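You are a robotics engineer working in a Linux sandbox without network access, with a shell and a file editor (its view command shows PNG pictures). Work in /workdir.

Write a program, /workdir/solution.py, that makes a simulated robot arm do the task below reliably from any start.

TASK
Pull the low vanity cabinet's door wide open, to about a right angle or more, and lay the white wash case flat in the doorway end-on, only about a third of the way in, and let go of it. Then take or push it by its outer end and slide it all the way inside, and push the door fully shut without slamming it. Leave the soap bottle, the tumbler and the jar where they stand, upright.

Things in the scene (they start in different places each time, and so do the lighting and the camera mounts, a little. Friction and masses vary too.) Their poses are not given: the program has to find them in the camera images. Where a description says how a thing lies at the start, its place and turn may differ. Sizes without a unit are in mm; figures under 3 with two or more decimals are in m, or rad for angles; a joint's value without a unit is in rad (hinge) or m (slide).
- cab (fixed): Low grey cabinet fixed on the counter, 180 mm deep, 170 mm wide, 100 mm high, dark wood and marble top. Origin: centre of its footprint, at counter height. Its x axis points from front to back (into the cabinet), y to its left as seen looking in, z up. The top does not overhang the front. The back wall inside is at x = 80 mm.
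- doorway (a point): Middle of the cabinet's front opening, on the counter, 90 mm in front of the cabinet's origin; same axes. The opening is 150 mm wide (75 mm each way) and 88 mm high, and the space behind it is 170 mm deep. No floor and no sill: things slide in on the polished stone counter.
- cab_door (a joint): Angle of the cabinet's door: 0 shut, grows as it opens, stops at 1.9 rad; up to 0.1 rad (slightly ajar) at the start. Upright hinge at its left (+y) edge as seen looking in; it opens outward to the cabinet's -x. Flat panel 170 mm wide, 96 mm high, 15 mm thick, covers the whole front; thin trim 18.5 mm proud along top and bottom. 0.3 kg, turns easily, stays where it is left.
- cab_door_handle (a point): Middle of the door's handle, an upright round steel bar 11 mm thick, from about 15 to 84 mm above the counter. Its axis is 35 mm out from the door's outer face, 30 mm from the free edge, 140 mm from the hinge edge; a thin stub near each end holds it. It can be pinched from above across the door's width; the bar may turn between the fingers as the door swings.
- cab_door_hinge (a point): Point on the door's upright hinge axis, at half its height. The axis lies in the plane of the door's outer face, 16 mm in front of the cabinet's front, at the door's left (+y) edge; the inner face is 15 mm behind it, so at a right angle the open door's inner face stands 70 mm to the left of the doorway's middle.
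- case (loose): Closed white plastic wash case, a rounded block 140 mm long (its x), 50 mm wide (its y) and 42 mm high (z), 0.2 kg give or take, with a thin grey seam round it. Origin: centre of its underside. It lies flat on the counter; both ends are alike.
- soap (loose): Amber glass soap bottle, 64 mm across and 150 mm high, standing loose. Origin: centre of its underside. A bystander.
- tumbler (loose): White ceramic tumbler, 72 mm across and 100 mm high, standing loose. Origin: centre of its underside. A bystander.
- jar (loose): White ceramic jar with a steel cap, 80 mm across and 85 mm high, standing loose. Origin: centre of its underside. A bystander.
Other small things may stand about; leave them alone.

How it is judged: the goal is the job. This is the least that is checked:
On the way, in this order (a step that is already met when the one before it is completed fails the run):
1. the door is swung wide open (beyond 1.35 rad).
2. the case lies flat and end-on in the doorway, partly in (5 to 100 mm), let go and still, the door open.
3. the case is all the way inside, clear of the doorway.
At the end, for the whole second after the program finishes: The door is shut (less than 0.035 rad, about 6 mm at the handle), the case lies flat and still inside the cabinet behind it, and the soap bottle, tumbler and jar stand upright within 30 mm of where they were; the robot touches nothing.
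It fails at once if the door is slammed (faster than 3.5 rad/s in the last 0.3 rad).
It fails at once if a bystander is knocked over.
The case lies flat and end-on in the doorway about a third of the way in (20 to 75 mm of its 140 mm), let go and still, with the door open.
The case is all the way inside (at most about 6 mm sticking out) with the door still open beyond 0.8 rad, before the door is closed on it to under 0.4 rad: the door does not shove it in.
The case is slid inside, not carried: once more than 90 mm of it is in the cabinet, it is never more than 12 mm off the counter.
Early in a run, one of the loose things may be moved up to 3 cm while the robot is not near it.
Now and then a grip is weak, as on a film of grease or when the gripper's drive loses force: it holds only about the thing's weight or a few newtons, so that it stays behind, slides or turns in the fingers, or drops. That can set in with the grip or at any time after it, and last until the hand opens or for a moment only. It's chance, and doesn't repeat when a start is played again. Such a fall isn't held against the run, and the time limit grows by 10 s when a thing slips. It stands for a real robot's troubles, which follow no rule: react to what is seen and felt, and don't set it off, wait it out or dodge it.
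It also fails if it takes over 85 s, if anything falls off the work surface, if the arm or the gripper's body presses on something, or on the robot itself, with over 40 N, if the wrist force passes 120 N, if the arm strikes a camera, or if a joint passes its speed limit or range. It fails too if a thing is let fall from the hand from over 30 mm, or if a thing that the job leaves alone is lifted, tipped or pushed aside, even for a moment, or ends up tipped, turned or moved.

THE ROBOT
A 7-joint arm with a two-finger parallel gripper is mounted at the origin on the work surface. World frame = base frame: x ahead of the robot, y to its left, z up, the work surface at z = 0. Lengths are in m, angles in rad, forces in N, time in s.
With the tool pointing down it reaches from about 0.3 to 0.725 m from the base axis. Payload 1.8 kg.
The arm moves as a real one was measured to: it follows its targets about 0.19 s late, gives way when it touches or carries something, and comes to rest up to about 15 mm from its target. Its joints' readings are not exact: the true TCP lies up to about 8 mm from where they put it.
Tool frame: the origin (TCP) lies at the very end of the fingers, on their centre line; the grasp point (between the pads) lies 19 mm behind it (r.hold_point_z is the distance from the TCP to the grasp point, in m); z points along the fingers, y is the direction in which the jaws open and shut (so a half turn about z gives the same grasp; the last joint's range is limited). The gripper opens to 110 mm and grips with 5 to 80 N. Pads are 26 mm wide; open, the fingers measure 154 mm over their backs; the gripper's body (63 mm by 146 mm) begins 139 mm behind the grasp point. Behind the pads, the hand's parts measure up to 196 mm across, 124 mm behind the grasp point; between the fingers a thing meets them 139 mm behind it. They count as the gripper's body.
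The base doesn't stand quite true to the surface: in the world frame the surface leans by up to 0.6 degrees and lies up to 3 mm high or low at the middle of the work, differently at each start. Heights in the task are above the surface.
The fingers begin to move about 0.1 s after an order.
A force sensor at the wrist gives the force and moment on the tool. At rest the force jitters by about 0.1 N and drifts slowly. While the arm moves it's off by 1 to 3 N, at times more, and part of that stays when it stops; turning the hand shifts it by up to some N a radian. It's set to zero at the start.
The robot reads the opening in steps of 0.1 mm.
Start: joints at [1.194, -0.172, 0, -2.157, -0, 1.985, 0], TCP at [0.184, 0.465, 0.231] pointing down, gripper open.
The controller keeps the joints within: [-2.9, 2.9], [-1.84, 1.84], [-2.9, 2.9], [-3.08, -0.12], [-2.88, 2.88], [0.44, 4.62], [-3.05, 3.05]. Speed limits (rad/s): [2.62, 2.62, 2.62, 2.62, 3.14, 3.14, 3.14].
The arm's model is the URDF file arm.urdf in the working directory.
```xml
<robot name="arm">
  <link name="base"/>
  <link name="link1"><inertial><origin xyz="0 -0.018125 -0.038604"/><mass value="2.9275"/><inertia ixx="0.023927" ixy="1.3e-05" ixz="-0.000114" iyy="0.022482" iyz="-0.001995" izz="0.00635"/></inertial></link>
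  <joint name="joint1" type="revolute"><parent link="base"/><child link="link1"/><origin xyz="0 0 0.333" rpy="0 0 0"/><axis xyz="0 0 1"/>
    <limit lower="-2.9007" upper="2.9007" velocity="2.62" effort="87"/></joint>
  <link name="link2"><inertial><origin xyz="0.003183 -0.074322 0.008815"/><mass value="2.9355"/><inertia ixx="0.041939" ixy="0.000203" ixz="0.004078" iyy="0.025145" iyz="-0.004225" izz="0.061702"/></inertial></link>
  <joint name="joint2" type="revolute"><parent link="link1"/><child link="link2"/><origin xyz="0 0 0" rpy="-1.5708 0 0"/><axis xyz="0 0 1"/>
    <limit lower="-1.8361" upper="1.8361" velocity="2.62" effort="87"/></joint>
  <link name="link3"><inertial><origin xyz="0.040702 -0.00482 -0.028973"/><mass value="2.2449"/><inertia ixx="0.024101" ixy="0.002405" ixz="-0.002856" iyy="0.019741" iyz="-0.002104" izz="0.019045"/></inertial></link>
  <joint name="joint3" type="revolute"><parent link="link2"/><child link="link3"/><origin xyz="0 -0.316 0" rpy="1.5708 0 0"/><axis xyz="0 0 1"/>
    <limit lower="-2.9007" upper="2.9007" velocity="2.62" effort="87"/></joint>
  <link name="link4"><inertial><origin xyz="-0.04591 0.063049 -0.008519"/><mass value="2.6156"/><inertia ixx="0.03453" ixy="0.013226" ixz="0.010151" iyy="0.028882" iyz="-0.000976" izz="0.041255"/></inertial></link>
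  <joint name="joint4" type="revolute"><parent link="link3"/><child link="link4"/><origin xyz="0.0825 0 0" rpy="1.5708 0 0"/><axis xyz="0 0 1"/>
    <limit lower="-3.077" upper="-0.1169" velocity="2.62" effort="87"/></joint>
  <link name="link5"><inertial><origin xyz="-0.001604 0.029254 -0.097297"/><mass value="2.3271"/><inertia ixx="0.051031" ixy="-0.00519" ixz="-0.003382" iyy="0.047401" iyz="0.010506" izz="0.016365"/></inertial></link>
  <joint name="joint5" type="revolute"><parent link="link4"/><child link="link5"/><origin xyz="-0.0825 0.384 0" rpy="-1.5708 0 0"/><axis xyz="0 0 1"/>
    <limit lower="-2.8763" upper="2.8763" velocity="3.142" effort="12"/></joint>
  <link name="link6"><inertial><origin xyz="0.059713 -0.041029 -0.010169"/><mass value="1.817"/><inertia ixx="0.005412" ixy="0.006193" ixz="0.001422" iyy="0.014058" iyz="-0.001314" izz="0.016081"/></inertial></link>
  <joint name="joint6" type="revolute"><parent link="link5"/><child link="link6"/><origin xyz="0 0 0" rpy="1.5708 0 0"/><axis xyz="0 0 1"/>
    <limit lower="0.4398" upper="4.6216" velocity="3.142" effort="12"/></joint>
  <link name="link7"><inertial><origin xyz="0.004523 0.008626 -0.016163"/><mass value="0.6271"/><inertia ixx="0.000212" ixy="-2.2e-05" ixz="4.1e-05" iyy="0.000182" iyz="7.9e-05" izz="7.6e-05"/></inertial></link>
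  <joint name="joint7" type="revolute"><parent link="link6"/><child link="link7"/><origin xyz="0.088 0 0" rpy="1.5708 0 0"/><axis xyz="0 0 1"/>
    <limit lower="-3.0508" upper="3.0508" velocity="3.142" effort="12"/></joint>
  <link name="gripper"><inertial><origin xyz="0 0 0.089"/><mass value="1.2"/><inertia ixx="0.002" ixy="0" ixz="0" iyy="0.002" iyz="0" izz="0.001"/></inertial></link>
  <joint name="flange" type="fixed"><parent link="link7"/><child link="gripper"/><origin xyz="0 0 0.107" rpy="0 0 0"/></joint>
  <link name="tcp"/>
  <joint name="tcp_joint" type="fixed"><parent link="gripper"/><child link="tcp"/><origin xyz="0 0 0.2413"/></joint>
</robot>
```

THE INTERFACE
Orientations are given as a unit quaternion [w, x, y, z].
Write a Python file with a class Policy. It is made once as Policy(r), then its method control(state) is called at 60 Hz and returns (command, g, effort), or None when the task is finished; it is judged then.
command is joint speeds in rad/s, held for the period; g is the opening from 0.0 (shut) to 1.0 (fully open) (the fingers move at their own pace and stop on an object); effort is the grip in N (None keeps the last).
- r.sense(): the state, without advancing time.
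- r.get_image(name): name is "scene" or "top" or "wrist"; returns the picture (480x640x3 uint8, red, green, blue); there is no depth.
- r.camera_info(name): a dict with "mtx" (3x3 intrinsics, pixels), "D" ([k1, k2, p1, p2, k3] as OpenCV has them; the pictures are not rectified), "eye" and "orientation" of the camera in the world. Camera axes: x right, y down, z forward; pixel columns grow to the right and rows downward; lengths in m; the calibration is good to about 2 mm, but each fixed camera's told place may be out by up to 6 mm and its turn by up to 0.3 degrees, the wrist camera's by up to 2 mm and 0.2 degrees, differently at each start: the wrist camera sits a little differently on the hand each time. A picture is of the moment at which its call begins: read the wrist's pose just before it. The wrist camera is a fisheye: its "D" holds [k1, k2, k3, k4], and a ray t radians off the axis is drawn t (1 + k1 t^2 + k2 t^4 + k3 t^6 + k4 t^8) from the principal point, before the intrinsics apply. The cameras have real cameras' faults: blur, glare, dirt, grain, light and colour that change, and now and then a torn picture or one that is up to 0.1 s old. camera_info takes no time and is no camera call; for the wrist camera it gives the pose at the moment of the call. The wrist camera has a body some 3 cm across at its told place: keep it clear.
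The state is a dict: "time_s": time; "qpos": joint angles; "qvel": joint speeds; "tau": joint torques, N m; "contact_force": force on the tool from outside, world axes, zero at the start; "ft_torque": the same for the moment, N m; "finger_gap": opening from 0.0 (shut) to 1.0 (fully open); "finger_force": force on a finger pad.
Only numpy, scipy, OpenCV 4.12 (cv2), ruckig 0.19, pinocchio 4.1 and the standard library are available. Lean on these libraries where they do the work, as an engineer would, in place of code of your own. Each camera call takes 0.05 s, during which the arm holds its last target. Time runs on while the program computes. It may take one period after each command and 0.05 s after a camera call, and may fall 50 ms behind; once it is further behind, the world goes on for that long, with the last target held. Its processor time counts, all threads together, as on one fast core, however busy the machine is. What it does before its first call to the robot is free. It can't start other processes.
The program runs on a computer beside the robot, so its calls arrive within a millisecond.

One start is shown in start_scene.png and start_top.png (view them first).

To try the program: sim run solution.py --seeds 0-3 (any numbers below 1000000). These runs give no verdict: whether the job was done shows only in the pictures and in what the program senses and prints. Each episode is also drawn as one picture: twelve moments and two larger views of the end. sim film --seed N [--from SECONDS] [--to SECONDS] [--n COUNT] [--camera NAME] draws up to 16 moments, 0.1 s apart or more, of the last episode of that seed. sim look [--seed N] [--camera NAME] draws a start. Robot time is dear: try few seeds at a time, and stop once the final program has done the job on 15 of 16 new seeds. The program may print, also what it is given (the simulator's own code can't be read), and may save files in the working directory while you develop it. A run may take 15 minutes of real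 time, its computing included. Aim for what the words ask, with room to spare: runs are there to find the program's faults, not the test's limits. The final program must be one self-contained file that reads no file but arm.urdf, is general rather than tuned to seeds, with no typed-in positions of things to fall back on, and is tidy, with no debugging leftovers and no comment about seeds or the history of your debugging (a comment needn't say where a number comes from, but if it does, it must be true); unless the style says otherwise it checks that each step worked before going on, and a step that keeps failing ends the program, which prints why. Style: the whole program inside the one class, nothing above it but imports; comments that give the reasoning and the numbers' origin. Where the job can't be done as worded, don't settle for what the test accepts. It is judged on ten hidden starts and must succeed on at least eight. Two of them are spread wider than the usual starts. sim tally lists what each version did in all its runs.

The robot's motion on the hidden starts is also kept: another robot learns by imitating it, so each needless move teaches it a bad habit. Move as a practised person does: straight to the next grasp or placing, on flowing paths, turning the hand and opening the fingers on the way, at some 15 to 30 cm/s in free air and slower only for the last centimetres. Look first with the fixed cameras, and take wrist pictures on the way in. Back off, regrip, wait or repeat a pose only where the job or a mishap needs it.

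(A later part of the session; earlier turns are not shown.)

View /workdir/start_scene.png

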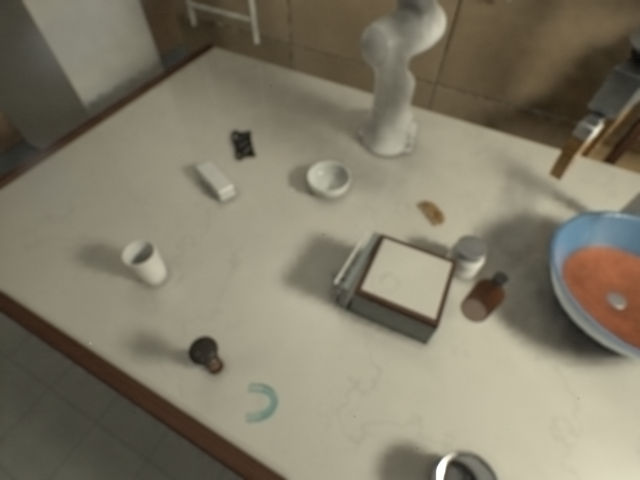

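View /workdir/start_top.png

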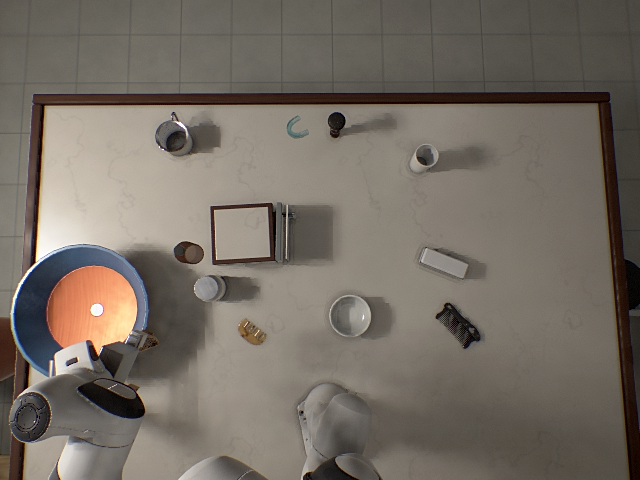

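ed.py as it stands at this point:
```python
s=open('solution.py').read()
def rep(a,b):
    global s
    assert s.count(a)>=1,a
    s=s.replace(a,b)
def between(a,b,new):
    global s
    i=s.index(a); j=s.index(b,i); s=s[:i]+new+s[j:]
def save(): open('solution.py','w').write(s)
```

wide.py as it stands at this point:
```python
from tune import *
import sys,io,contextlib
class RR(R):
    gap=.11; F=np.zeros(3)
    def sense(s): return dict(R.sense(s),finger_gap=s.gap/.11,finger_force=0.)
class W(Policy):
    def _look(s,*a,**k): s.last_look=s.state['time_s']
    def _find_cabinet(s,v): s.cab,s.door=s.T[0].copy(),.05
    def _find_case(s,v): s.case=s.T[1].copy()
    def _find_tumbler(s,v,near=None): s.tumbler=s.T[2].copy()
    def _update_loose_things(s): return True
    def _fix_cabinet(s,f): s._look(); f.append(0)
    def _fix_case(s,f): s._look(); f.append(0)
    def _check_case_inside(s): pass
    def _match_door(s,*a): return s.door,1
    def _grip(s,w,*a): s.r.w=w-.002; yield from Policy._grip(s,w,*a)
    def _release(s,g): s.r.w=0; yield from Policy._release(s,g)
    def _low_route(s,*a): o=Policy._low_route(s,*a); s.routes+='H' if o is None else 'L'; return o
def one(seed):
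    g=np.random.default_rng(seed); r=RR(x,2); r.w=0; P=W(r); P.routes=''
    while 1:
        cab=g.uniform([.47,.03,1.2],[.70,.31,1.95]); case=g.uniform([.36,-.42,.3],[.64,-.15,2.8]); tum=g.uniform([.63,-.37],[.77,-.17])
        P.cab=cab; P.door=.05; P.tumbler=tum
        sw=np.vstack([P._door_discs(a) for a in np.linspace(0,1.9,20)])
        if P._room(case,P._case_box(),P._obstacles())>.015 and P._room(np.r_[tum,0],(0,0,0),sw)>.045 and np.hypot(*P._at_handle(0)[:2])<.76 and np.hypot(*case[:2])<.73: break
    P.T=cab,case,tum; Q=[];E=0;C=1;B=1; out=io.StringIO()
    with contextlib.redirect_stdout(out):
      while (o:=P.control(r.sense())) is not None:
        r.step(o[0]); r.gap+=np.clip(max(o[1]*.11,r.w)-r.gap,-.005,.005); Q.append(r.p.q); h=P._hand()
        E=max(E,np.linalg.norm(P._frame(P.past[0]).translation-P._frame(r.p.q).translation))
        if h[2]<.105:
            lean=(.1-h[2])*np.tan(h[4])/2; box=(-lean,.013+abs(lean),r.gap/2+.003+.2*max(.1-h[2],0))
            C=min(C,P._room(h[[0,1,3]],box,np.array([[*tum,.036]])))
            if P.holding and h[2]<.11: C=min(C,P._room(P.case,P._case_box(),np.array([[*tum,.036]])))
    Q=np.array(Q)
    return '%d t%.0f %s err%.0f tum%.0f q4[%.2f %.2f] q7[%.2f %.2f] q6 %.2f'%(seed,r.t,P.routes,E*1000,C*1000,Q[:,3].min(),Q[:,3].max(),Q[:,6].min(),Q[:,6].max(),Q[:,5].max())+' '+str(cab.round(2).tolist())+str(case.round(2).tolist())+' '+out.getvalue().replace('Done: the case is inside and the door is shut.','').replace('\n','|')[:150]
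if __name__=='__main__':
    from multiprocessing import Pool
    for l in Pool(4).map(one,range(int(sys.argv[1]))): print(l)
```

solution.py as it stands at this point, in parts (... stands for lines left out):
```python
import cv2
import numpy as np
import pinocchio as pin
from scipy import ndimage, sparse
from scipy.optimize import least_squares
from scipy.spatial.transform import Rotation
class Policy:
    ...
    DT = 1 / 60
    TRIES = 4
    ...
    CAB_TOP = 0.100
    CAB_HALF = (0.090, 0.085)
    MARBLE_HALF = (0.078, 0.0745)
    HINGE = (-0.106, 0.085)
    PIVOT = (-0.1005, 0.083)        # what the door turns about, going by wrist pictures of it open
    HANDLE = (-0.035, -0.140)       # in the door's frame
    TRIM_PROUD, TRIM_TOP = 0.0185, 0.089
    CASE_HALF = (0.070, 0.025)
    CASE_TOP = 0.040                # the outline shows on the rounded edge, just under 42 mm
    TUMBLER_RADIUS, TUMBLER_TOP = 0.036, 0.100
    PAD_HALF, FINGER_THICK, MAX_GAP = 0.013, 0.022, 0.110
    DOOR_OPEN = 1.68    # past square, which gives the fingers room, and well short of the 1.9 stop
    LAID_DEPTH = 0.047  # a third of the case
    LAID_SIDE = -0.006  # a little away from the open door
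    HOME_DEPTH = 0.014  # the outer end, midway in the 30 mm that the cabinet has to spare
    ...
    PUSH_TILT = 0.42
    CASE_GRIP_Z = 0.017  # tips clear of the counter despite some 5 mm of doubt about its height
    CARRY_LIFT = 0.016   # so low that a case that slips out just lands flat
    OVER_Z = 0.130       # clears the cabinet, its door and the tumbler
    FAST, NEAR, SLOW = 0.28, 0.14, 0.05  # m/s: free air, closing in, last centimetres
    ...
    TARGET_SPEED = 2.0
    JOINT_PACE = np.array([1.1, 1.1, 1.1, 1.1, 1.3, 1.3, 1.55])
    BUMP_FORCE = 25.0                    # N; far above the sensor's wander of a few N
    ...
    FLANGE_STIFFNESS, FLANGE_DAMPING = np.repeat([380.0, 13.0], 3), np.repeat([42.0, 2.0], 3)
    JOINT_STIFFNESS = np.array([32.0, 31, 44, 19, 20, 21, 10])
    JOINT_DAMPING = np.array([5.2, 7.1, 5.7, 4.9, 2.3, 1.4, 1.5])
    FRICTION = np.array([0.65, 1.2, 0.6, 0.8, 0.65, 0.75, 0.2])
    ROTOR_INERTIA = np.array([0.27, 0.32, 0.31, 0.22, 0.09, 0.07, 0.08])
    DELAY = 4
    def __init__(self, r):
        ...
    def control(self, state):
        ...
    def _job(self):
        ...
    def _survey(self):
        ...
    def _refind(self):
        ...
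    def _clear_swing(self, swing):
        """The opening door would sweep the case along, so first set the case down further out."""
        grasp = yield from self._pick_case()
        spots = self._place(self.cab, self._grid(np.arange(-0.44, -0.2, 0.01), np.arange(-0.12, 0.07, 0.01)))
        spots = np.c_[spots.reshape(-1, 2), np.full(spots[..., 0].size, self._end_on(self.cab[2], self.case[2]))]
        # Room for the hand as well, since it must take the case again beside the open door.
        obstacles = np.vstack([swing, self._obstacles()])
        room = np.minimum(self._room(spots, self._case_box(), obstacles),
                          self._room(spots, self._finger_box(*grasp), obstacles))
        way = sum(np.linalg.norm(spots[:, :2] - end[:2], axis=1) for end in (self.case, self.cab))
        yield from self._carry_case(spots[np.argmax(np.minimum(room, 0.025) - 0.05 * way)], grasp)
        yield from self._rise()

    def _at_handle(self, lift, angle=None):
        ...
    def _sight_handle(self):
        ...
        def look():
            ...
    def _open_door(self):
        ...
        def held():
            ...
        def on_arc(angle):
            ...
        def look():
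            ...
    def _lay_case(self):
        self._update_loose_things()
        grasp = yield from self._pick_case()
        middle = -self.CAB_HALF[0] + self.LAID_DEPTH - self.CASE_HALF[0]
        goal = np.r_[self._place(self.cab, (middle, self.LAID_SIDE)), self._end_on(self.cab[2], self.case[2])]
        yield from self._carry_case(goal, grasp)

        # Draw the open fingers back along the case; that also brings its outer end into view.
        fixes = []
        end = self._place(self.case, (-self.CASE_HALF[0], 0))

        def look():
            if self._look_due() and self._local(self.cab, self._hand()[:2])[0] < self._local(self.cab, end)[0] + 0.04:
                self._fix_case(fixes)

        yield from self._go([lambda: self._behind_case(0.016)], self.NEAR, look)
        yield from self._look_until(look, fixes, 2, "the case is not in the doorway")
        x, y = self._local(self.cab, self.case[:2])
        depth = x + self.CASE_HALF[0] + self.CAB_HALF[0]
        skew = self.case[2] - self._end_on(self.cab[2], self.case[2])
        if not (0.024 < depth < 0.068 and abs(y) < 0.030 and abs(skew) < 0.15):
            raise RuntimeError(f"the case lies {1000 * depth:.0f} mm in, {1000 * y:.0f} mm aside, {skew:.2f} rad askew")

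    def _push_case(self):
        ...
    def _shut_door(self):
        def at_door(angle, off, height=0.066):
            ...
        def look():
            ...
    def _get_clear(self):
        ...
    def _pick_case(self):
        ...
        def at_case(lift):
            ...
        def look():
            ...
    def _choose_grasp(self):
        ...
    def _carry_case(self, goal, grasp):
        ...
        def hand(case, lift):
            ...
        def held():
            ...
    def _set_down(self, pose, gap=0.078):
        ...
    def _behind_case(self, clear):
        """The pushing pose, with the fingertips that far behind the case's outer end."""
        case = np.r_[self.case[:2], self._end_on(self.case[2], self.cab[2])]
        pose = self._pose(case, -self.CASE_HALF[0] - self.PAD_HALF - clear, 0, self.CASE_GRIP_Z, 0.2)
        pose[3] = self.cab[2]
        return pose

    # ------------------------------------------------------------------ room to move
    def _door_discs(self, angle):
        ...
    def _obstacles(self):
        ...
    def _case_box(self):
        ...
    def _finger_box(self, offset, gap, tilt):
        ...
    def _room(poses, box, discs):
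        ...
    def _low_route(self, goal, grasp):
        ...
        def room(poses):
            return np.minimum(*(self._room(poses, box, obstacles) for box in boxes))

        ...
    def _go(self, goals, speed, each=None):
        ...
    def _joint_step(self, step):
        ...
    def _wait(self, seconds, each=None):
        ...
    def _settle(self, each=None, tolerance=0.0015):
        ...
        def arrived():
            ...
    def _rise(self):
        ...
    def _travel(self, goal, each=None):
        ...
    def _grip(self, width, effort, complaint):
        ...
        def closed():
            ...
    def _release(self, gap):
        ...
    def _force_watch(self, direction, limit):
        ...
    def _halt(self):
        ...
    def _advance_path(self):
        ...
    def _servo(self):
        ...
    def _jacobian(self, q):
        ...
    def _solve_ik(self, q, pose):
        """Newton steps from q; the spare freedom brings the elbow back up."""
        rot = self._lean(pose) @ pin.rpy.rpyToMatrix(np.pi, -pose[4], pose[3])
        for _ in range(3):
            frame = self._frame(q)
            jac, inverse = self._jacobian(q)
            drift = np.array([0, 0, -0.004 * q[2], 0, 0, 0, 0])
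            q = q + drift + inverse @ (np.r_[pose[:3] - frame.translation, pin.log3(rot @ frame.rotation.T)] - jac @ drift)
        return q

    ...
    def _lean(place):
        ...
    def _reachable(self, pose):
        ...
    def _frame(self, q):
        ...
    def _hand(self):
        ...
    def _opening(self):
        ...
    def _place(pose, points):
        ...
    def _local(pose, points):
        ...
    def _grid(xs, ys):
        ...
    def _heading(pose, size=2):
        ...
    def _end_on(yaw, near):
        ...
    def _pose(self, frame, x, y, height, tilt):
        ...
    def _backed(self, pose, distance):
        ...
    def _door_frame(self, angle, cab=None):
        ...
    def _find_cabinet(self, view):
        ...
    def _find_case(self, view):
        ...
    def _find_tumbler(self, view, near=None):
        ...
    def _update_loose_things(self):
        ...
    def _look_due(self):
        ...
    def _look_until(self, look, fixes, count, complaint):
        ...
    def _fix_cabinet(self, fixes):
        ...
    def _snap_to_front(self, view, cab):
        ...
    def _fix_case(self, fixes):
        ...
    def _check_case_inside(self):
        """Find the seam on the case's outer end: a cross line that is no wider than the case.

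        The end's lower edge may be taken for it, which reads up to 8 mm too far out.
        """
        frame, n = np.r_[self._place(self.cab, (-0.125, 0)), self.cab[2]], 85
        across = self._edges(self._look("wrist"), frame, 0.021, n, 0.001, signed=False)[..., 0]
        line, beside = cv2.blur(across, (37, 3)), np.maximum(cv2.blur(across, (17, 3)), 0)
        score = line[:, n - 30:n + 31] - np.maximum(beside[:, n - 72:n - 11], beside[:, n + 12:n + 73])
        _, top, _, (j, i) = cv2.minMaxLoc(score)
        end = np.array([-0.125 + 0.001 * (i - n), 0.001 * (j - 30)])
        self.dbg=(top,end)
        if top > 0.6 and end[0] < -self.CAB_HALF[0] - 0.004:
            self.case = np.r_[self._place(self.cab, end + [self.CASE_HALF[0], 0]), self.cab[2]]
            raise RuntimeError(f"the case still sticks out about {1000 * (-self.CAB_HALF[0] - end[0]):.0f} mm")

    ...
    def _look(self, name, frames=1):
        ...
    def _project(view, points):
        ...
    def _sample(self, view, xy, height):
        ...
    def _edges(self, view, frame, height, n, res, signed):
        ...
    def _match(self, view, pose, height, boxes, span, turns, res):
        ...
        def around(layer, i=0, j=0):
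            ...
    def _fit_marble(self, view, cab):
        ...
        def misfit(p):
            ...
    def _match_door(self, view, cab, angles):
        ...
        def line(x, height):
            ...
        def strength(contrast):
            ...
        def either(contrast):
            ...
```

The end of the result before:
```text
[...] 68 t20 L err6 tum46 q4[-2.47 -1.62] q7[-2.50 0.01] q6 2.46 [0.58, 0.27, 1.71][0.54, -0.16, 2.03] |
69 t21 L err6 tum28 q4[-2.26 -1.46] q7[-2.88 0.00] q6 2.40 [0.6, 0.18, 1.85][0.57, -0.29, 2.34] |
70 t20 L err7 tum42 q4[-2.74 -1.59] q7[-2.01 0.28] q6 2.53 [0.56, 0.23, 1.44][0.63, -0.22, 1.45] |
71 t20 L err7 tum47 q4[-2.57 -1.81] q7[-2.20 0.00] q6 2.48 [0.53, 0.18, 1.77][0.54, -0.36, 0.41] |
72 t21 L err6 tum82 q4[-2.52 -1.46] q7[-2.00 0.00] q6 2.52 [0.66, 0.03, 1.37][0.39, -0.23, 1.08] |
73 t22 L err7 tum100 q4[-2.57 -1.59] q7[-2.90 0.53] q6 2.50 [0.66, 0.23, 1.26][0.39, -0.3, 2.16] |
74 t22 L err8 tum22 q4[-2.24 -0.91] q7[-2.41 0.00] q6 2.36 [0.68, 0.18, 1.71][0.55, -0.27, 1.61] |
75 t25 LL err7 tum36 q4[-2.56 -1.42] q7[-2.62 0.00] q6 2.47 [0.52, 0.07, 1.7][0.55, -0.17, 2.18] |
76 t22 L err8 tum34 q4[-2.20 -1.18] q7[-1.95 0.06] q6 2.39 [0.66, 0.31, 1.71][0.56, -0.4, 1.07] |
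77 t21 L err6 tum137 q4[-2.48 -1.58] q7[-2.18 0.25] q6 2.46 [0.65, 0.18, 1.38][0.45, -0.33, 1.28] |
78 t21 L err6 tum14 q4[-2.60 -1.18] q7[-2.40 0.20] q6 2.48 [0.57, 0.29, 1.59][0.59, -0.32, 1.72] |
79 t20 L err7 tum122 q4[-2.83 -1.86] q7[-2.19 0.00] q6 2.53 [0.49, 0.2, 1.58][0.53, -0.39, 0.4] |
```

```bash
cd /workdir; python3 - <<'E'
from ed import *
rep("np.full(spots[..., 0].size, self._end_on(self.cab[2], self.case[2]))]","np.full(spots[..., 0].size, self.cab[2])]\n        spots = spots[np.hypot(spots[:, 0], spots[:, 1]) < 0.70]")
rep("(middle, self.LAID_SIDE)), self._end_on(self.cab[2], self.case[2])]","(middle, self.LAID_SIDE)), self.cab[2]]")
rep("skew = self.case[2] - self._end_on(self.cab[2], self.case[2])","skew = self.case[2] - self.cab[2]")
rep('''- jac @ drift)
        return q''','''- jac @ drift)
            q[3] = min(q[3], -0.6)  # the elbow is straight at -0.47, and must not snap through
        return q''')
rep("np.arange(-0.12, 0.07, 0.01)","np.arange(-0.12, 0.13, 0.01)")
rep("np.minimum(room, 0.025) - 0.05 * way","np.minimum(room, 0.025) - 0.05 * way - 0.05 * aside")
rep("        way = sum(","        aside = np.abs(self._local(self.cab, spots[:, :2])[:, 1])  # the lane to the doorway is the surest ground\n        way = sum(")
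save()
s=open('wide.py').read()
s=s.replace("C=min(C,P._room(h[[0,1,3]],box,np.array([[*tum,.036]])))","c=P._room(h[[0,1,3]],box,np.array([[*tum,.036]]))\n            if c<C: C=c; B=(round(r.t,1),h.round(2).tolist(),P._local(cab,h[:2]).round(3).tolist(),P._local(cab,tum).round(3).tolist())").replace("+' '+out.getvalue()","+(str(B) if C<.012 else '')+' '+out.getvalue()")
s=s.replace(": print(l)",":\n        w=l.split()\n        if int(w[3][3:])>10 or int(w[4][3:])<14 or len(l.split(']')[-1])>3 or 'H' in w[2] or float(w[8][:-1])>1: print(l)")
open('wide.py','w').write(s)
E
OMP_NUM_THREADS=1 python3 wide.py 240
```

```text
9 t22 H err6 tum26 q4[-2.29 -1.22] q7[-2.97 0.00] q6 2.37 [0.67, 0.11, 1.65][0.58, -0.23, 2.59] |
14 t21 H err6 tum43 q4[-2.27 -1.22] q7[-2.25 0.00] q6 2.36 [0.66, 0.13, 1.73][0.6, -0.25, 1.67] |
17 t22 H err6 tum42 q4[-2.31 -1.27] q7[-2.18 0.00] q6 2.38 [0.66, 0.08, 1.62][0.46, -0.36, 1.26] |
31 t21 H err8 tum68 q4[-2.37 -1.18] q7[-2.13 0.00] q6 2.66 [0.68, 0.05, 1.7][0.49, -0.24, 0.4] |
42 t22 H err6 tum85 q4[-2.25 -1.21] q7[-2.14 0.00] q6 2.62 [0.65, 0.15, 1.84][0.56, -0.39, 2.74] |
46 t26 LL err7 tum-4 q4[-2.35 -1.36] q7[-2.06 0.00] q6 2.66 [0.68, 0.05, 1.4][0.53, -0.17, 0.51](18.9, [0.65, -0.15, 0.02, 1.4, 0.2], [-0.199, -0.007], [-0.256, -0.083]) |
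56 t13 L err8 tum14 q4[-2.31 -1.18] q7[-2.45 0.00] q6 2.40 [0.64, 0.03, 1.94][0.56, -0.27, 0.89] 12.9 s, laying the case in the doorway: there is no room or reach to take the case|13.3 s, laying the case in the doorway: there is no room or reach t
57 t22 H err7 tum92 q4[-2.26 -1.33] q7[-2.15 0.00] q6 2.51 [0.63, 0.16, 1.83][0.46, -0.31, 0.69] |
82 t21 H err8 tum43 q4[-2.53 -1.17] q7[-2.04 0.00] q6 2.70 [0.69, 0.07, 1.59][0.46, -0.19, 0.5] |
96 t22 H err6 tum81 q4[-2.36 -1.43] q7[-2.66 0.06] q6 2.43 [0.64, 0.24, 1.61][0.5, -0.28, 2.01] |
113 t19 L err11 tum66 q4[-2.89 -2.16] q7[-2.15 0.00] q6 2.74 [0.49, 0.07, 1.31][0.53, -0.3, 2.8] |
117 t22 H err6 tum87 q4[-2.31 -1.20] q7[-2.09 0.00] q6 2.43 [0.67, 0.07, 1.65][0.46, -0.28, 1.06] |
121 t22 H err6 tum68 q4[-2.30 -1.42] q7[-2.83 0.00] q6 2.38 [0.62, 0.11, 1.82][0.52, -0.26, 2.28] |
126 t22 H err6 tum89 q4[-2.35 -1.55] q7[-2.49 0.00] q6 2.40 [0.59, 0.07, 1.78][0.39, -0.39, 1.5] |
145 t22 H err6 tum31 q4[-2.35 -1.43] q7[-2.61 0.00] q6 2.38 [0.61, 0.11, 1.85][0.42, -0.18, 2.0] |
146 t21 H err6 tum78 q4[-2.52 -1.45] q7[-1.99 0.00] q6 2.65 [0.65, 0.14, 1.52][0.46, -0.18, 0.7] |
149 t20 L err11 tum66 q4[-2.90 -1.88] q7[-2.14 0.00] q6 2.57 [0.49, 0.1, 1.37][0.57, -0.3, 0.8] |
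151 t21 H err6 tum23 q4[-2.39 -1.65] q7[-2.20 0.00] q6 2.44 [0.58, 0.13, 1.73][0.55, -0.29, 1.5] |
163 t21 H err6 tum21 q4[-2.34 -1.16] q7[-2.30 0.00] q6 2.37 [0.66, 0.04, 1.63][0.58, -0.35, 1.56] |
166 t22 H err6 tum129 q4[-2.36 -1.36] q7[-2.57 0.00] q6 2.38 [0.63, 0.08, 1.73][0.42, -0.17, 1.98] |
190 t21 H err6 tum84 q4[-2.43 -1.26] q7[-2.36 0.29] q6 2.80 [0.59, 0.05, 1.94][0.54, -0.26, 2.52] |
201 t22 H err8 tum31 q4[-2.24 -1.18] q7[-2.26 0.01] q6 2.38 [0.7, 0.18, 1.57][0.53, -0.24, 1.6] |
223 t22 H err8 tum87 q4[-2.42 -1.18] q7[-2.05 0.00] q6 2.57 [0.67, 0.14, 1.71][0.45, -0.23, 0.81] |
224 t22 H err6 tum12 q4[-2.45 -1.64] q7[-2.59 0.00] q6 2.44 [0.59, 0.1, 1.66][0.39, -0.21, 1.89](5.3, [0.62, -0.11, 0.06, 1.04, 0.0], [-0.216, -0.003], [-0.291, -0.045]) |
225 t21 H err7 tum78 q4[-2.66 -1.35] q7[-2.24 0.10] q6 2.88 [0.61, 0.15, 1.95][0.42, -0.24, 2.56] |
236 t23 L err162 tum-21 q4[-2.26 -0.59] q7[-2.56 0.00] q6 2.30 [0.66, 0.12, 1.89][0.57, -0.31, 1.79](9.6, [0.57, -0.33, 0.02, 1.79, 0.2], [-0.399, 0.227], [-0.347, 0.13]) |
```

```bash
cd /workdir; python3 - <<'E'
from ed import *
rep("np.arange(-0.12, 0.13, 0.01)","np.arange(-0.12, 0.25, 0.01)")
rep("spots = spots[np.hypot(spots[:, 0], spots[:, 1]) < 0.70]","spots = spots[np.abs(np.hypot(spots[:, 0], spots[:, 1]) - 0.56) < 0.14]  # in easy reach")
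rep("            return np.minimum(*(self._room(poses, box, obstacles) for box in boxes))","""            reach = 0.75 - np.hypot(poses[..., 0], poses[..., 1])
            return np.minimum(reach, np.minimum(*(self._room(poses, box, obstacles) for box in boxes)))""")
between("        case = np.r_[self.case[:2], self._end_on(self.case[2], self.cab[2])]","    # ------",'''        case = np.r_[self.case[:2], self._end_on(self.case[2], self.cab[2])]
        spot = np.r_[self._place(case, (-self.CASE_HALF[0] - self.PAD_HALF - clear, 0)), self.cab[2]]
        cramped = self._room(spot, self._finger_box(0, self.gap, 0.2), self._obstacles()[-1:]) < 0.008
        return self._pose(spot, 0, 0, self.CASE_GRIP_Z, 0.0 if cramped else 0.2)

''')
rep("        self.dbg=(top,end)\n","")
save()
E
OMP_NUM_THREADS=1 python3 wide.py 240 | grep -v " H err[6-8] tum[2-9]"; sed -n 1,480p solution.py
```

```text
46 t26 LL err7 tum9 q4[-2.35 -1.36] q7[-2.06 0.00] q6 2.66 [0.68, 0.05, 1.4][0.53, -0.17, 0.51](18.9, [0.65, -0.15, 0.02, 1.4, 0.02], [-0.201, -0.006], [-0.256, -0.083]) |
56 t28 LH err8 tum40 q4[-2.31 -1.10] q7[-2.58 0.00] q6 2.40 [0.64, 0.03, 1.94][0.56, -0.27, 0.89] |
97 t22 H err7 tum111 q4[-2.59 -1.66] q7[-2.19 0.15] q6 2.85 [0.55, 0.22, 1.91][0.41, -0.31, 2.4] |
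113 t19 L err11 tum66 q4[-2.89 -2.16] q7[-2.15 0.00] q6 2.74 [0.49, 0.07, 1.31][0.53, -0.3, 2.8] |
149 t20 L err11 tum66 q4[-2.90 -1.88] q7[-2.14 0.00] q6 2.57 [0.49, 0.1, 1.37][0.57, -0.3, 0.8] |
166 t22 H err6 tum129 q4[-2.36 -1.36] q7[-2.57 0.00] q6 2.38 [0.63, 0.08, 1.73][0.42, -0.17, 1.98] |
224 t22 H err6 tum12 q4[-2.45 -1.64] q7[-2.59 0.00] q6 2.44 [0.59, 0.1, 1.66][0.39, -0.21, 1.89](5.3, [0.62, -0.11, 0.06, 1.04, 0.0], [-0.216, -0.003], [-0.291, -0.045]) |
236 t22 H err9 tum22 q4[-2.26 -1.06] q7[-2.46 0.00] q6 2.30 [0.66, 0.12, 1.89][0.57, -0.31, 1.79] |
import cv2
import numpy as np
import pinocchio as pin
from scipy import ndimage, sparse
from scipy.optimize import least_squares
from scipy.spatial.transform import Rotation


class Policy:
    """Open the vanity cabinet, lay the wash case in its doorway, push it in, shut the door.

    The job is a generator that yields once a control period. It leads a "carrot" pose
    along straight legs; a moving average rounds these into one flowing path, which a
    joint servo follows. A step that sees or feels trouble raises RuntimeError; the hand
    then gets clear, looks again and retries.

    A hand pose is (x, y, z, yaw, tilt): the wrist camera is on the side that yaw points
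    to, and with positive tilt the fingertips lead that way. A thing's pose is (x, y, yaw).
    The top camera gives first estimates. The wrist camera corrects them on the way in: its
    pose comes from the joint readings, so it shares their error, which then cancels.
    """

    DT = 1 / 60
    TRIES = 4

    # Sizes from the task; the marble's size and the trim's height were measured in wrist pictures.
    CAB_TOP = 0.100
    CAB_HALF = (0.090, 0.085)
    MARBLE_HALF = (0.078, 0.0745)
    HINGE = (-0.106, 0.085)
    PIVOT = (-0.1005, 0.083)        # what the door turns about, going by wrist pictures of it open
    HANDLE = (-0.035, -0.140)       # in the door's frame
    TRIM_PROUD, TRIM_TOP = 0.0185, 0.089
    CASE_HALF = (0.070, 0.025)
    CASE_TOP = 0.040                # the outline shows on the rounded edge, just under 42 mm
    TUMBLER_RADIUS, TUMBLER_TOP = 0.036, 0.100
    PAD_HALF, FINGER_THICK, MAX_GAP = 0.013, 0.022, 0.110

    DOOR_OPEN = 1.68    # past square, which gives the fingers room, and well short of the 1.9 stop
    LAID_DEPTH = 0.047  # a third of the case
    LAID_SIDE = -0.006  # a little away from the open door
    HOME_DEPTH = 0.014  # the outer end, midway in the 30 mm that the cabinet has to spare

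    # Leaning back leaves the fingers about 15 mm short of the cabinet's top when the case is home.
    PUSH_TILT = 0.42
    CASE_GRIP_Z = 0.017  # tips clear of the counter despite some 5 mm of doubt about its height
    CARRY_LIFT = 0.016   # so low that a case that slips out just lands flat
    OVER_Z = 0.130       # clears the cabinet, its door and the tumbler

    FAST, NEAR, SLOW = 0.28, 0.14, 0.05  # m/s: free air, closing in, last centimetres
    # The arm's target was seen to move at 2.07 rad/s at most; the path leaves room for its lead.
    TARGET_SPEED = 2.0
    JOINT_PACE = np.array([1.1, 1.1, 1.1, 1.1, 1.3, 1.3, 1.55])
    BUMP_FORCE = 25.0                    # N; far above the sensor's wander of a few N

    # The arm's own controller, fitted to a logged test move (to 1.3 mrad): springs and dampers
    # at the flange and in the joints, dry friction, rotor inertia, and about four periods' delay.
    FLANGE_STIFFNESS, FLANGE_DAMPING = np.repeat([380.0, 13.0], 3), np.repeat([42.0, 2.0], 3)
    JOINT_STIFFNESS = np.array([32.0, 31, 44, 19, 20, 21, 10])
    JOINT_DAMPING = np.array([5.2, 7.1, 5.7, 4.9, 2.3, 1.4, 1.5])
    FRICTION = np.array([0.65, 1.2, 0.6, 0.8, 0.65, 0.75, 0.2])
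    ROTOR_INERTIA = np.array([0.27, 0.32, 0.31, 0.22, 0.09, 0.07, 0.08])
    DELAY = 4

    def __init__(self, r):
        cv2.setNumThreads(1)
        self.r = r
        self.model = pin.buildModelFromUrdf("arm.urdf")
        self.model.gravity.setZero()  # the arm carries its own weight
        self.data = self.model.createData()
        self.tcp, self.flange = self.model.getFrameId("tcp"), self.model.getFrameId("gripper")
        window = np.hanning(29)[1:-1]  # 0.45 s: a start to FAST stays near 1.2 m/s^2
        self.window = window / window.sum()
        self.gap, self.effort = self.MAX_GAP, 20.0
        self.floor = 0.0  # the counter's height as the joint readings have it
        self.cab = self.door = self.case = self.tumbler = None
        self.top_shift = np.zeros(2)  # from the top camera's places to the arm's
        self.case_seen = self.case_in = self.holding = self.lost = False
        self.last_look = -1.0
        self.clock = None
        self.job = self._job()

    def control(self, state):
        self.state = state
        if self.clock is None:
            self.clock = state["time_s"]
            self.target = state["qpos"].copy()
            self._halt()
            self.start = self.carrot
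        # Camera calls take time, so the path may have to advance by several periods.
        while self.clock < self.state["time_s"] + self.DT / 2:
            try:
                next(self.job)
            except StopIteration:
                return None
            self._advance_path()
            self.state = self.r.sense()
            self.clock += self.DT
            if self.state["time_s"] - self.clock > 0.15:  # a long pause is not made up for
                self.clock = self.state["time_s"]
        return self._servo(), self.gap / self.MAX_GAP, self.effort

    # ------------------------------------------------------------------ the job

    def _job(self):
        steps = (("finding the things", self._survey),
                 ("opening the door", self._open_door),
                 ("laying the case in the doorway", self._lay_case),
                 ("pushing the case in", self._push_case),
                 ("shutting the door", self._shut_door))
        for name, step in steps:
            for attempt in range(self.TRIES):
                try:
                    if attempt:
                        yield from self._get_clear()
                        yield from self._refind()
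                    yield from step()
                    break
                except RuntimeError as trouble:
                    print(f"{self.state['time_s']:.1f} s, {name}: {trouble}")
            else:
                print(f"Stopped: {name} failed {self.TRIES} times.")
                return
        print("Done: the case is inside and the door is shut.")

    def _survey(self):
        yield
        view = self._look("top", frames=3)
        self._find_cabinet(view)
        self._find_case(view)
        self._find_tumbler(view)

    def _refind(self):
        """If track of something was lost, go back out of the top camera's way and look afresh."""
        if self.lost:
            yield from self._travel(np.r_[self.carrot[:2], self.start[2] - 0.03, self.carrot[3:]])
            yield from self._go([self.start], self.FAST)
            yield from self._settle()
            view = self._look("top", frames=3)
            self.door, _ = self._match_door(view, self.cab, np.arange(0, 1.92, 0.005))
            self._find_tumbler(view)
            if not self.case_in:
                self._find_case(view)
            self.lost = False

    def _clear_swing(self, swing):
        """The opening door would sweep the case along, so first set the case down further out."""
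        grasp = yield from self._pick_case()
        spots = self._place(self.cab, self._grid(np.arange(-0.44, -0.2, 0.01), np.arange(-0.12, 0.25, 0.01)))
        spots = np.c_[spots.reshape(-1, 2), np.full(spots[..., 0].size, self.cab[2])]
        spots = spots[np.abs(np.hypot(spots[:, 0], spots[:, 1]) - 0.56) < 0.14]  # in easy reach
        # Room for the hand as well, since it must take the case again beside the open door.
        obstacles = np.vstack([swing, self._obstacles()])
        room = np.minimum(self._room(spots, self._case_box(), obstacles),
                          self._room(spots, self._finger_box(*grasp), obstacles))
        aside = np.abs(self._local(self.cab, spots[:, :2])[:, 1])  # the lane to the doorway is the surest ground
        way = sum(np.linalg.norm(spots[:, :2] - end[:2], axis=1) for end in (self.case, self.cab))
        yield from self._carry_case(spots[np.argmax(np.minimum(room, 0.025) - 0.05 * way - 0.05 * aside)], grasp)
        yield from self._rise()

    def _at_handle(self, lift, angle=None):
        """The grasp on the handle, raised by lift."""
        # The fingers take the top 27 mm of the bar. Holding 3.5 mm out doubles the room
        # between pad and trim.
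        frame = self._door_frame(self.door if angle is None else angle)
        return self._pose(frame, self.HANDLE[0] - 0.0035, self.HANDLE[1], 0.057 + lift, 0)

    def _sight_handle(self):
        """Come in to just above the handle, correcting the cabinet's place on the way."""
        fixes = []

        def look():
            if self._look_due() and np.linalg.norm(self._hand()[:3] - self._at_handle(0.095)[:3]) < 0.045:
                self._fix_cabinet(fixes)

        self.gap = 0.040
        yield from self._travel(self._at_handle(0.115 if self.carrot[2] > 0.18 else 0.085))
        yield from self._go([lambda: self._at_handle(0.065)], 0.08, look)
        yield from self._look_until(look, fixes, 3, "the wrist camera does not find the cabinet")

    def _open_door(self):
        yield from self._sight_handle()
        if self.door > 1.55:  # an earlier try got it far enough
            return
        # If the arm hides the case, allow for its having been moved.
        margin = 0.004 if self._update_loose_things() or self.case_seen else 0.02
        swing = np.vstack([self._door_discs(a) for a in np.linspace(self.door, self.DOOR_OPEN, 24)])
        if self.tumbler is not None and self._room(np.r_[self.tumbler, 0], (0, 0, 0), swing) < self.TUMBLER_RADIUS - 0.01:
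            raise RuntimeError("the tumbler stands in the door's swing")
        if self._room(self.case, self._case_box(), swing) < margin:
            yield from self._clear_swing(swing)
            yield from self._sight_handle()
        yield from self._go([self._at_handle(0.02)], 0.10)
        yield from self._go([self._at_handle(0)], self.SLOW)
        yield from self._grip(0.011, 18.0, "the fingers missed the handle")
        zero = self.state["contact_force"].copy()
        give = np.zeros(5)

        def held():
            if self._opening() < 0.004:
                raise RuntimeError("the handle slipped out")
            hand = self._hand()
            self.door = self.cab[2] - hand[3]
            # The hinge is known to a few mm only, so the hand yields to a pull along the door.
            along = np.cross([0, 0, 1], self._heading(hand, 3))
            pull = (self.state["contact_force"] - zero) @ along
            give[:3] += 0.0007 * self.DT * (pull - np.clip(pull, -2, 2)) * along

        def on_arc(angle):
            return lambda: self._at_handle(0, angle) + give

        yield from self._go([on_arc(a) for a in np.linspace(self.door, self.DOOR_OPEN, 30)], 0.16, held)
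        yield from self._wait(0.42, held)
        self._halt()  # takes the strain off, so that the hand does not jump when it lets go
        yield from self._release(0.040)

        # The bar has stayed between the pads; pictures on the way up confirm where the door is.
        fixes = []

        def look():
            if self._look_due():
                self._fix_cabinet(fixes)

        yield from self._go([self.carrot + [0, 0, self.OVER_Z - 0.057, 0, 0]], 0.20, look)
        yield from self._look_until(look, fixes, 1, "the wrist camera does not find the door")
        if self.door < 1.55:
            raise RuntimeError(f"the door is open only {self.door:.2f} rad")

    def _lay_case(self):
        self._update_loose_things()
        grasp = yield from self._pick_case()
        middle = -self.CAB_HALF[0] + self.LAID_DEPTH - self.CASE_HALF[0]
        goal = np.r_[self._place(self.cab, (middle, self.LAID_SIDE)), self.cab[2]]
        yield from self._carry_case(goal, grasp)

        # Draw the open fingers back along the case; that also brings its outer end into view.
        fixes = []
        end = self._place(self.case, (-self.CASE_HALF[0], 0))

        def look():
            if self._look_due() and self._local(self.cab, self._hand()[:2])[0] < self._local(self.cab, end)[0] + 0.04:
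                self._fix_case(fixes)

        yield from self._go([lambda: self._behind_case(0.016)], self.NEAR, look)
        yield from self._look_until(look, fixes, 2, "the case is not in the doorway")
        x, y = self._local(self.cab, self.case[:2])
        depth = x + self.CASE_HALF[0] + self.CAB_HALF[0]
        skew = self.case[2] - self.cab[2]
        if not (0.024 < depth < 0.068 and abs(y) < 0.030 and abs(skew) < 0.15):
            raise RuntimeError(f"the case lies {1000 * depth:.0f} mm in, {1000 * y:.0f} mm aside, {skew:.2f} rad askew")

    def _push_case(self):
        if self._hand()[2] > self.floor + self.CASE_TOP:  # only after a failed try
            behind = self._behind_case(0.016)
            self.gap = 0.022
            yield from self._travel(np.r_[behind[:2] - 0.03 * self._heading(behind), self.floor + self.OVER_Z, behind[3:]])
            yield from self._go([behind], self.NEAR)
        # Two fingertips 22 mm apart steer the case straight, and no grip is there to fail.
        yield from self._wait(0.2)
        self.gap = 0.022
        yield from self._wait(0.2)
        side = np.clip(self._local(self.cab, self.case[:2])[1], -0.02, 0.015)
        tip = -self.CAB_HALF[0] + self.HOME_DEPTH - self.PAD_HALF * np.cos(self.PUSH_TILT)
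        blocked = self._force_watch(self._heading(self.cab, 3), 12.0)
        yield from self._go([self._behind_case(-0.004)], 0.07)
        for short, speed in ((0.015, 0.12), (0, self.SLOW)):
            goal = self._pose(self.cab, tip - short, side, self.CASE_GRIP_Z, self.PUSH_TILT)
            if (yield from self._go([goal], speed, blocked)):
                self._halt()
                break
        else:
            yield from self._settle(blocked, tolerance=0.002)
        end = self._local(self.cab, self._hand()[:2])[0] + self.PAD_HALF * np.cos(self.PUSH_TILT)
        self.case = np.r_[self._place(self.cab, (end + self.CASE_HALF[0], side)), self.cab[2]]

        self.gap = 0.0
        yield from self._go([self._pose(self.cab, -0.125, side, 0.05, self.PUSH_TILT)], 0.18)
        yield from self._go([self._pose(self.cab, -0.170, 0.015, self.OVER_Z, 0.2)], 0.22)
        if end < -self.CAB_HALF[0] + 0.003:
            raise RuntimeError("something stopped the push short")
        self._check_case_inside()
        self.case_in = True

    def _shut_door(self):
        def at_door(angle, off, height=0.066):
            # The shut fingers push 45 mm inward of the handle, and need not turn with the door.
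            xy = self._place(self._door_frame(angle), (-self.PAD_HALF - off, -0.095))
            return np.r_[xy, self.floor + height, self.cab[2], 0.1]

        clear = self.TRIM_PROUD + 0.015
        self.gap = 0.0
        yield from self._travel(at_door(self.door, clear, self.OVER_Z - 0.005))
        yield from self._go([at_door(self.door, clear)], 0.18)
        # The door turns at about 1.4 rad/s, then at 0.7, and meets the cabinet at 0.3.
        if self.door > 0.35:
            yield from self._go([at_door(a, 0.005) for a in np.linspace(self.door - 0.1, 0.3, 25)], 0.135)
        shut = self._force_watch(self._heading(self.cab, 3), 5.0)
        for goal, speed in ((at_door(0, 0.008), 0.065), (at_door(0, -0.014), 0.028)):
            if (yield from self._go([goal], speed, shut)):
                break
        else:
            yield from self._settle(shut)
        self._halt()
        self.door = 0.0

        fixes = []

        def look():
            if self._look_due() and self._hand()[2] > self.floor + 0.085:
                self._fix_cabinet(fixes)

        yield from self._go([at_door(0, clear, 0.075), at_door(0, clear + 0.012, self.OVER_Z)], self.NEAR)
        yield from self._look_until(look, fixes, 2, "the wrist camera does not find the door")
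        if self.door > 0.025:
            raise RuntimeError(f"the door is still open {self.door:.3f} rad")
        yield from self._settle()

    def _get_clear(self):
        """After trouble: stop, let go of whatever is held, and rise above things."""
        if np.linalg.norm(self.state["contact_force"]) > 12:
            self._halt()
        if self.holding:
            yield from self._set_down(self.carrot)
        elif self.gap == 0 and self._opening() > 0.004:
            yield from self._release(min(self._opening() + 0.025, self.MAX_GAP))
        yield from self._rise()
        yield from self._settle()

    # ------------------------------------------------------------------ handling the case

    def _pick_case(self):
        """Take the case across its width; returns the grasp (offset, gap, tilt)."""
        grasp = self._choose_grasp()
        fixes = []

        def at_case(lift):
            return self._pose(self.case, grasp[0], 0, self.CASE_GRIP_Z + lift, grasp[2])

        def look():
            hand = self._hand()
            if self._look_due() and np.linalg.norm(hand[:2] - self.case[:2]) < 0.07 and abs(hand[3] - self.case[2]) < 0.4:
                self._fix_case(fixes)

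        self.gap = 0.084
        yield from self._travel(at_case(self.OVER_Z - self.CASE_GRIP_Z), look)
        yield from self._look_until(look, fixes, 1, "the case is not where it was seen")
        grasp = self._choose_grasp()
        self.gap = grasp[1]
        yield from self._go([lambda: at_case(0.05)], self.NEAR, look)
        yield from self._look_until(look, fixes, 3, "the case is not where it was seen")
        yield from self._go([at_case(0.015)], 0.11)
        yield from self._go([at_case(0)], self.SLOW)
        yield from self._grip(2 * self.CASE_HALF[1], 30.0, "the fingers missed the case")
        self.holding = True
        return grasp

    def _choose_grasp(self):
        """The middle of the case, the hand facing the cabinet, unless room or reach forbid it."""
        inside = self._local(self.cab, self.case[:2])[0] > -self.CAB_HALF[0] - 0.01
        options = [(offset, gap, tilt) for offset in ((-0.045,) if inside else (0, -0.02, 0.012, -0.045))
                   for gap in (0.078, 0.066) for tilt in (0.2, 0.0)]
        obstacles = self._obstacles()
        yaw = self._end_on(self.case[2], self.cab[2])
        for case in (np.r_[self.case[:2], yaw], np.r_[self.case[:2], yaw - np.pi]):  # the ends are alike
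            room = {grasp: min(self._room(case, self._finger_box(*grasp), obstacles), 0.012) for grasp in options}
            for grasp in sorted(options, key=room.get, reverse=True):
                if room[grasp] > -0.004 and self._reachable(self._pose(case, grasp[0], 0, self.OVER_Z, grasp[2])):
                    self.case = case
                    return grasp
        raise RuntimeError("there is no room or reach to take the case")

    def _carry_case(self, goal, grasp):
        """Carry the held case to goal, set it down and let go."""
        offset, gap, tilt = grasp

        def hand(case, lift):
            return self._pose(case, offset, 0, self.CASE_GRIP_Z + lift, tilt)

        def held():
            if self._opening() < 0.036:
                self.holding = False
                raise RuntimeError("the case slipped out")
            pose = self._hand()
            self.case = np.r_[pose[:2] - offset * self._heading(pose), pose[3]]

        route = self._low_route(goal, grasp)
        if route is None:
            # Hemmed in: go over the top, and come down with the case clear of the cabinet's front.
            clear = np.r_[goal[:2] - (self.LAID_DEPTH + 0.015) * self._heading(self.cab), goal[2]]
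            path = [hand(self.case, self.OVER_Z), hand(clear, self.OVER_Z), hand(clear, self.CARRY_LIFT)]
        else:
            path = [hand(self.case, 0.6 * self.CARRY_LIFT)] + [hand(p, self.CARRY_LIFT) for p in route[1:-1]]
        yield from self._go(path, 0.19, held)
        yield from self._go([hand(goal, 0.6 * self.CARRY_LIFT)], 0.10, held)
        yield from self._set_down(hand(goal, 0), gap)
        self.case = goal.copy()

    def _set_down(self, pose, gap=0.078):
        """Lower the case at pose until the counter bears it, and let go."""
        pose = np.r_[pose[:2], self.floor + self.CASE_GRIP_Z, pose[3:]]
        if self.carrot[2] > pose[2] + 0.02:
            yield from self._go([pose + [0, 0, 0.015, 0, 0]], 0.10)
        landed = self._force_watch(np.array([0, 0, -1.0]), 5.0)
        if not (yield from self._go([pose - [0, 0, 0.004, 0, 0]], 0.04, landed)):
            yield from self._settle(landed)
        self._halt()
        self.holding = False
        yield from self._release(gap)

    def _behind_case(self, clear):
        """The pushing pose, with the fingertips that far behind the case's outer end."""
        case = np.r_[self.case[:2], self._end_on(self.case[2], self.cab[2])]
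        spot = np.r_[self._place(case, (-self.CASE_HALF[0] - self.PAD_HALF - clear, 0)), self.cab[2]]
        cramped = self._room(spot, self._finger_box(0, self.gap, 0.2), self._obstacles()[-1:]) < 0.008
        return self._pose(spot, 0, 0, self.CASE_GRIP_Z, 0.0 if cramped else 0.2)

    # ------------------------------------------------------------------ room to move

    def _door_discs(self, angle):
        """The door with its trim and handle, seen from above, as discs (x, y, radius)."""
        centres = [(-0.002, y) for y in np.linspace(-0.010, -0.158, 8)] + [self.HANDLE]
        return np.c_[self._place(self._door_frame(angle), centres), [0.018] * 8 + [0.006]]

    def _obstacles(self):
        walls = self._place(self.cab, self._grid(np.linspace(-0.084, 0.084, 8), (-0.08, 0.08)).reshape(-1, 2))
        discs = [np.c_[walls, np.full(len(walls), 0.007)], self._door_discs(self.door)]
        if self.tumbler is not None:
            # 6 mm more, as the top camera and the arm disagree by about that.
            discs.append([np.r_[self.tumbler, self.TUMBLER_RADIUS + 0.006]])
        return np.vstack(discs)

    def _case_box(self):
        return (0.0, *self.CASE_HALF)

    def _finger_box(self, offset, gap, tilt):
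        """What the fingers cover below the cabinet's top, as (centre x, half length, half width)."""
        lean = (self.CAB_TOP - self.CASE_GRIP_Z) * np.tan(tilt) / 2
        return offset - lean, self.PAD_HALF + lean, gap / 2 + 0.8 * self.FINGER_THICK

    @staticmethod
    def _room(poses, box, discs):
        """Least distance from a box, placed at each of poses, to the discs."""
        poses = np.asarray(poses)[..., None, :]
        dx, dy = discs[:, 0] - poses[..., 0], discs[:, 1] - poses[..., 1]
        c, s = np.cos(poses[..., 2]), np.sin(poses[..., 2])
        x, y = np.abs(c * dx + s * dy - box[0]) - box[1], np.abs(c * dy - s * dx) - box[2]
        outside = np.sqrt(np.maximum(x, 0) ** 2 + np.maximum(y, 0) ** 2)
        return (outside + np.minimum(np.maximum(x, y), 0) - discs[:, 2]).min(-1)

    def _low_route(self, goal, grasp):
        """Case poses along a short way to goal, just above the counter, or None if there is none.

        A shortest path on a grid of poses, where tight places cost more, is then pulled smooth.
        """
        obstacles = self._obstacles()
        boxes = self._case_box(), self._finger_box(grasp[0], 2 * self.CASE_HALF[1], grasp[2])

        def room(poses):
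            reach = 0.75 - np.hypot(poses[..., 0], poses[..., 1])
            return np.minimum(reach, np.minimum(*(self._room(poses, box, obstacles) for box in boxes)))

        # The grid lies in the goal's frame and stays near the two ends; a yaw step moves
        # the case's ends about as far as a step of place does.
        cell = np.array([0.012, 0.012, 0.15])
        start = np.round(np.r_[self._local(goal, self.case[:2]), self.case[2] - goal[2]] / cell).astype(int)
        low, high = np.minimum(start, 0) - [9, 4, 2], np.maximum(start, 0) + [2, 4, 2]
        steps = np.stack(np.meshgrid(*map(np.arange, low, high + 1), indexing="ij"), -1) * cell
        poses = np.concatenate([self._place(goal, steps[..., :2]), goal[2] + steps[..., 2:]], -1)
        toll = 1 + (np.maximum(0.032 - room(poses), 0) / 0.008) ** 3
        node = np.arange(toll.size).reshape(toll.shape)
        links = []
        for move in np.argwhere(np.ones((3, 3, 3)))[14:] - 1:  # one of each pair of opposite moves
            here, there = (tuple(slice(max(-d, 0), n - max(d, 0)) for d, n in zip(way, toll.shape)) for way in (move, -move))
            links.append(np.stack([np.linalg.norm(move) * (toll[here] + toll[there]), node[here], node[there]]).reshape(3, -1))
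        cost, tails, heads = np.hstack(links)
        graph = sparse.csr_matrix((cost, (tails.astype(int), heads.astype(int))), shape=(node.size,) * 2)
        _, onward = sparse.csgraph.dijkstra(graph, directed=False, indices=node[tuple(-low)], return_predecessors=True)
        chain = [node[tuple(start - low)]]
        while onward[chain[-1]] >= 0:
            chain.append(onward[chain[-1]])
```

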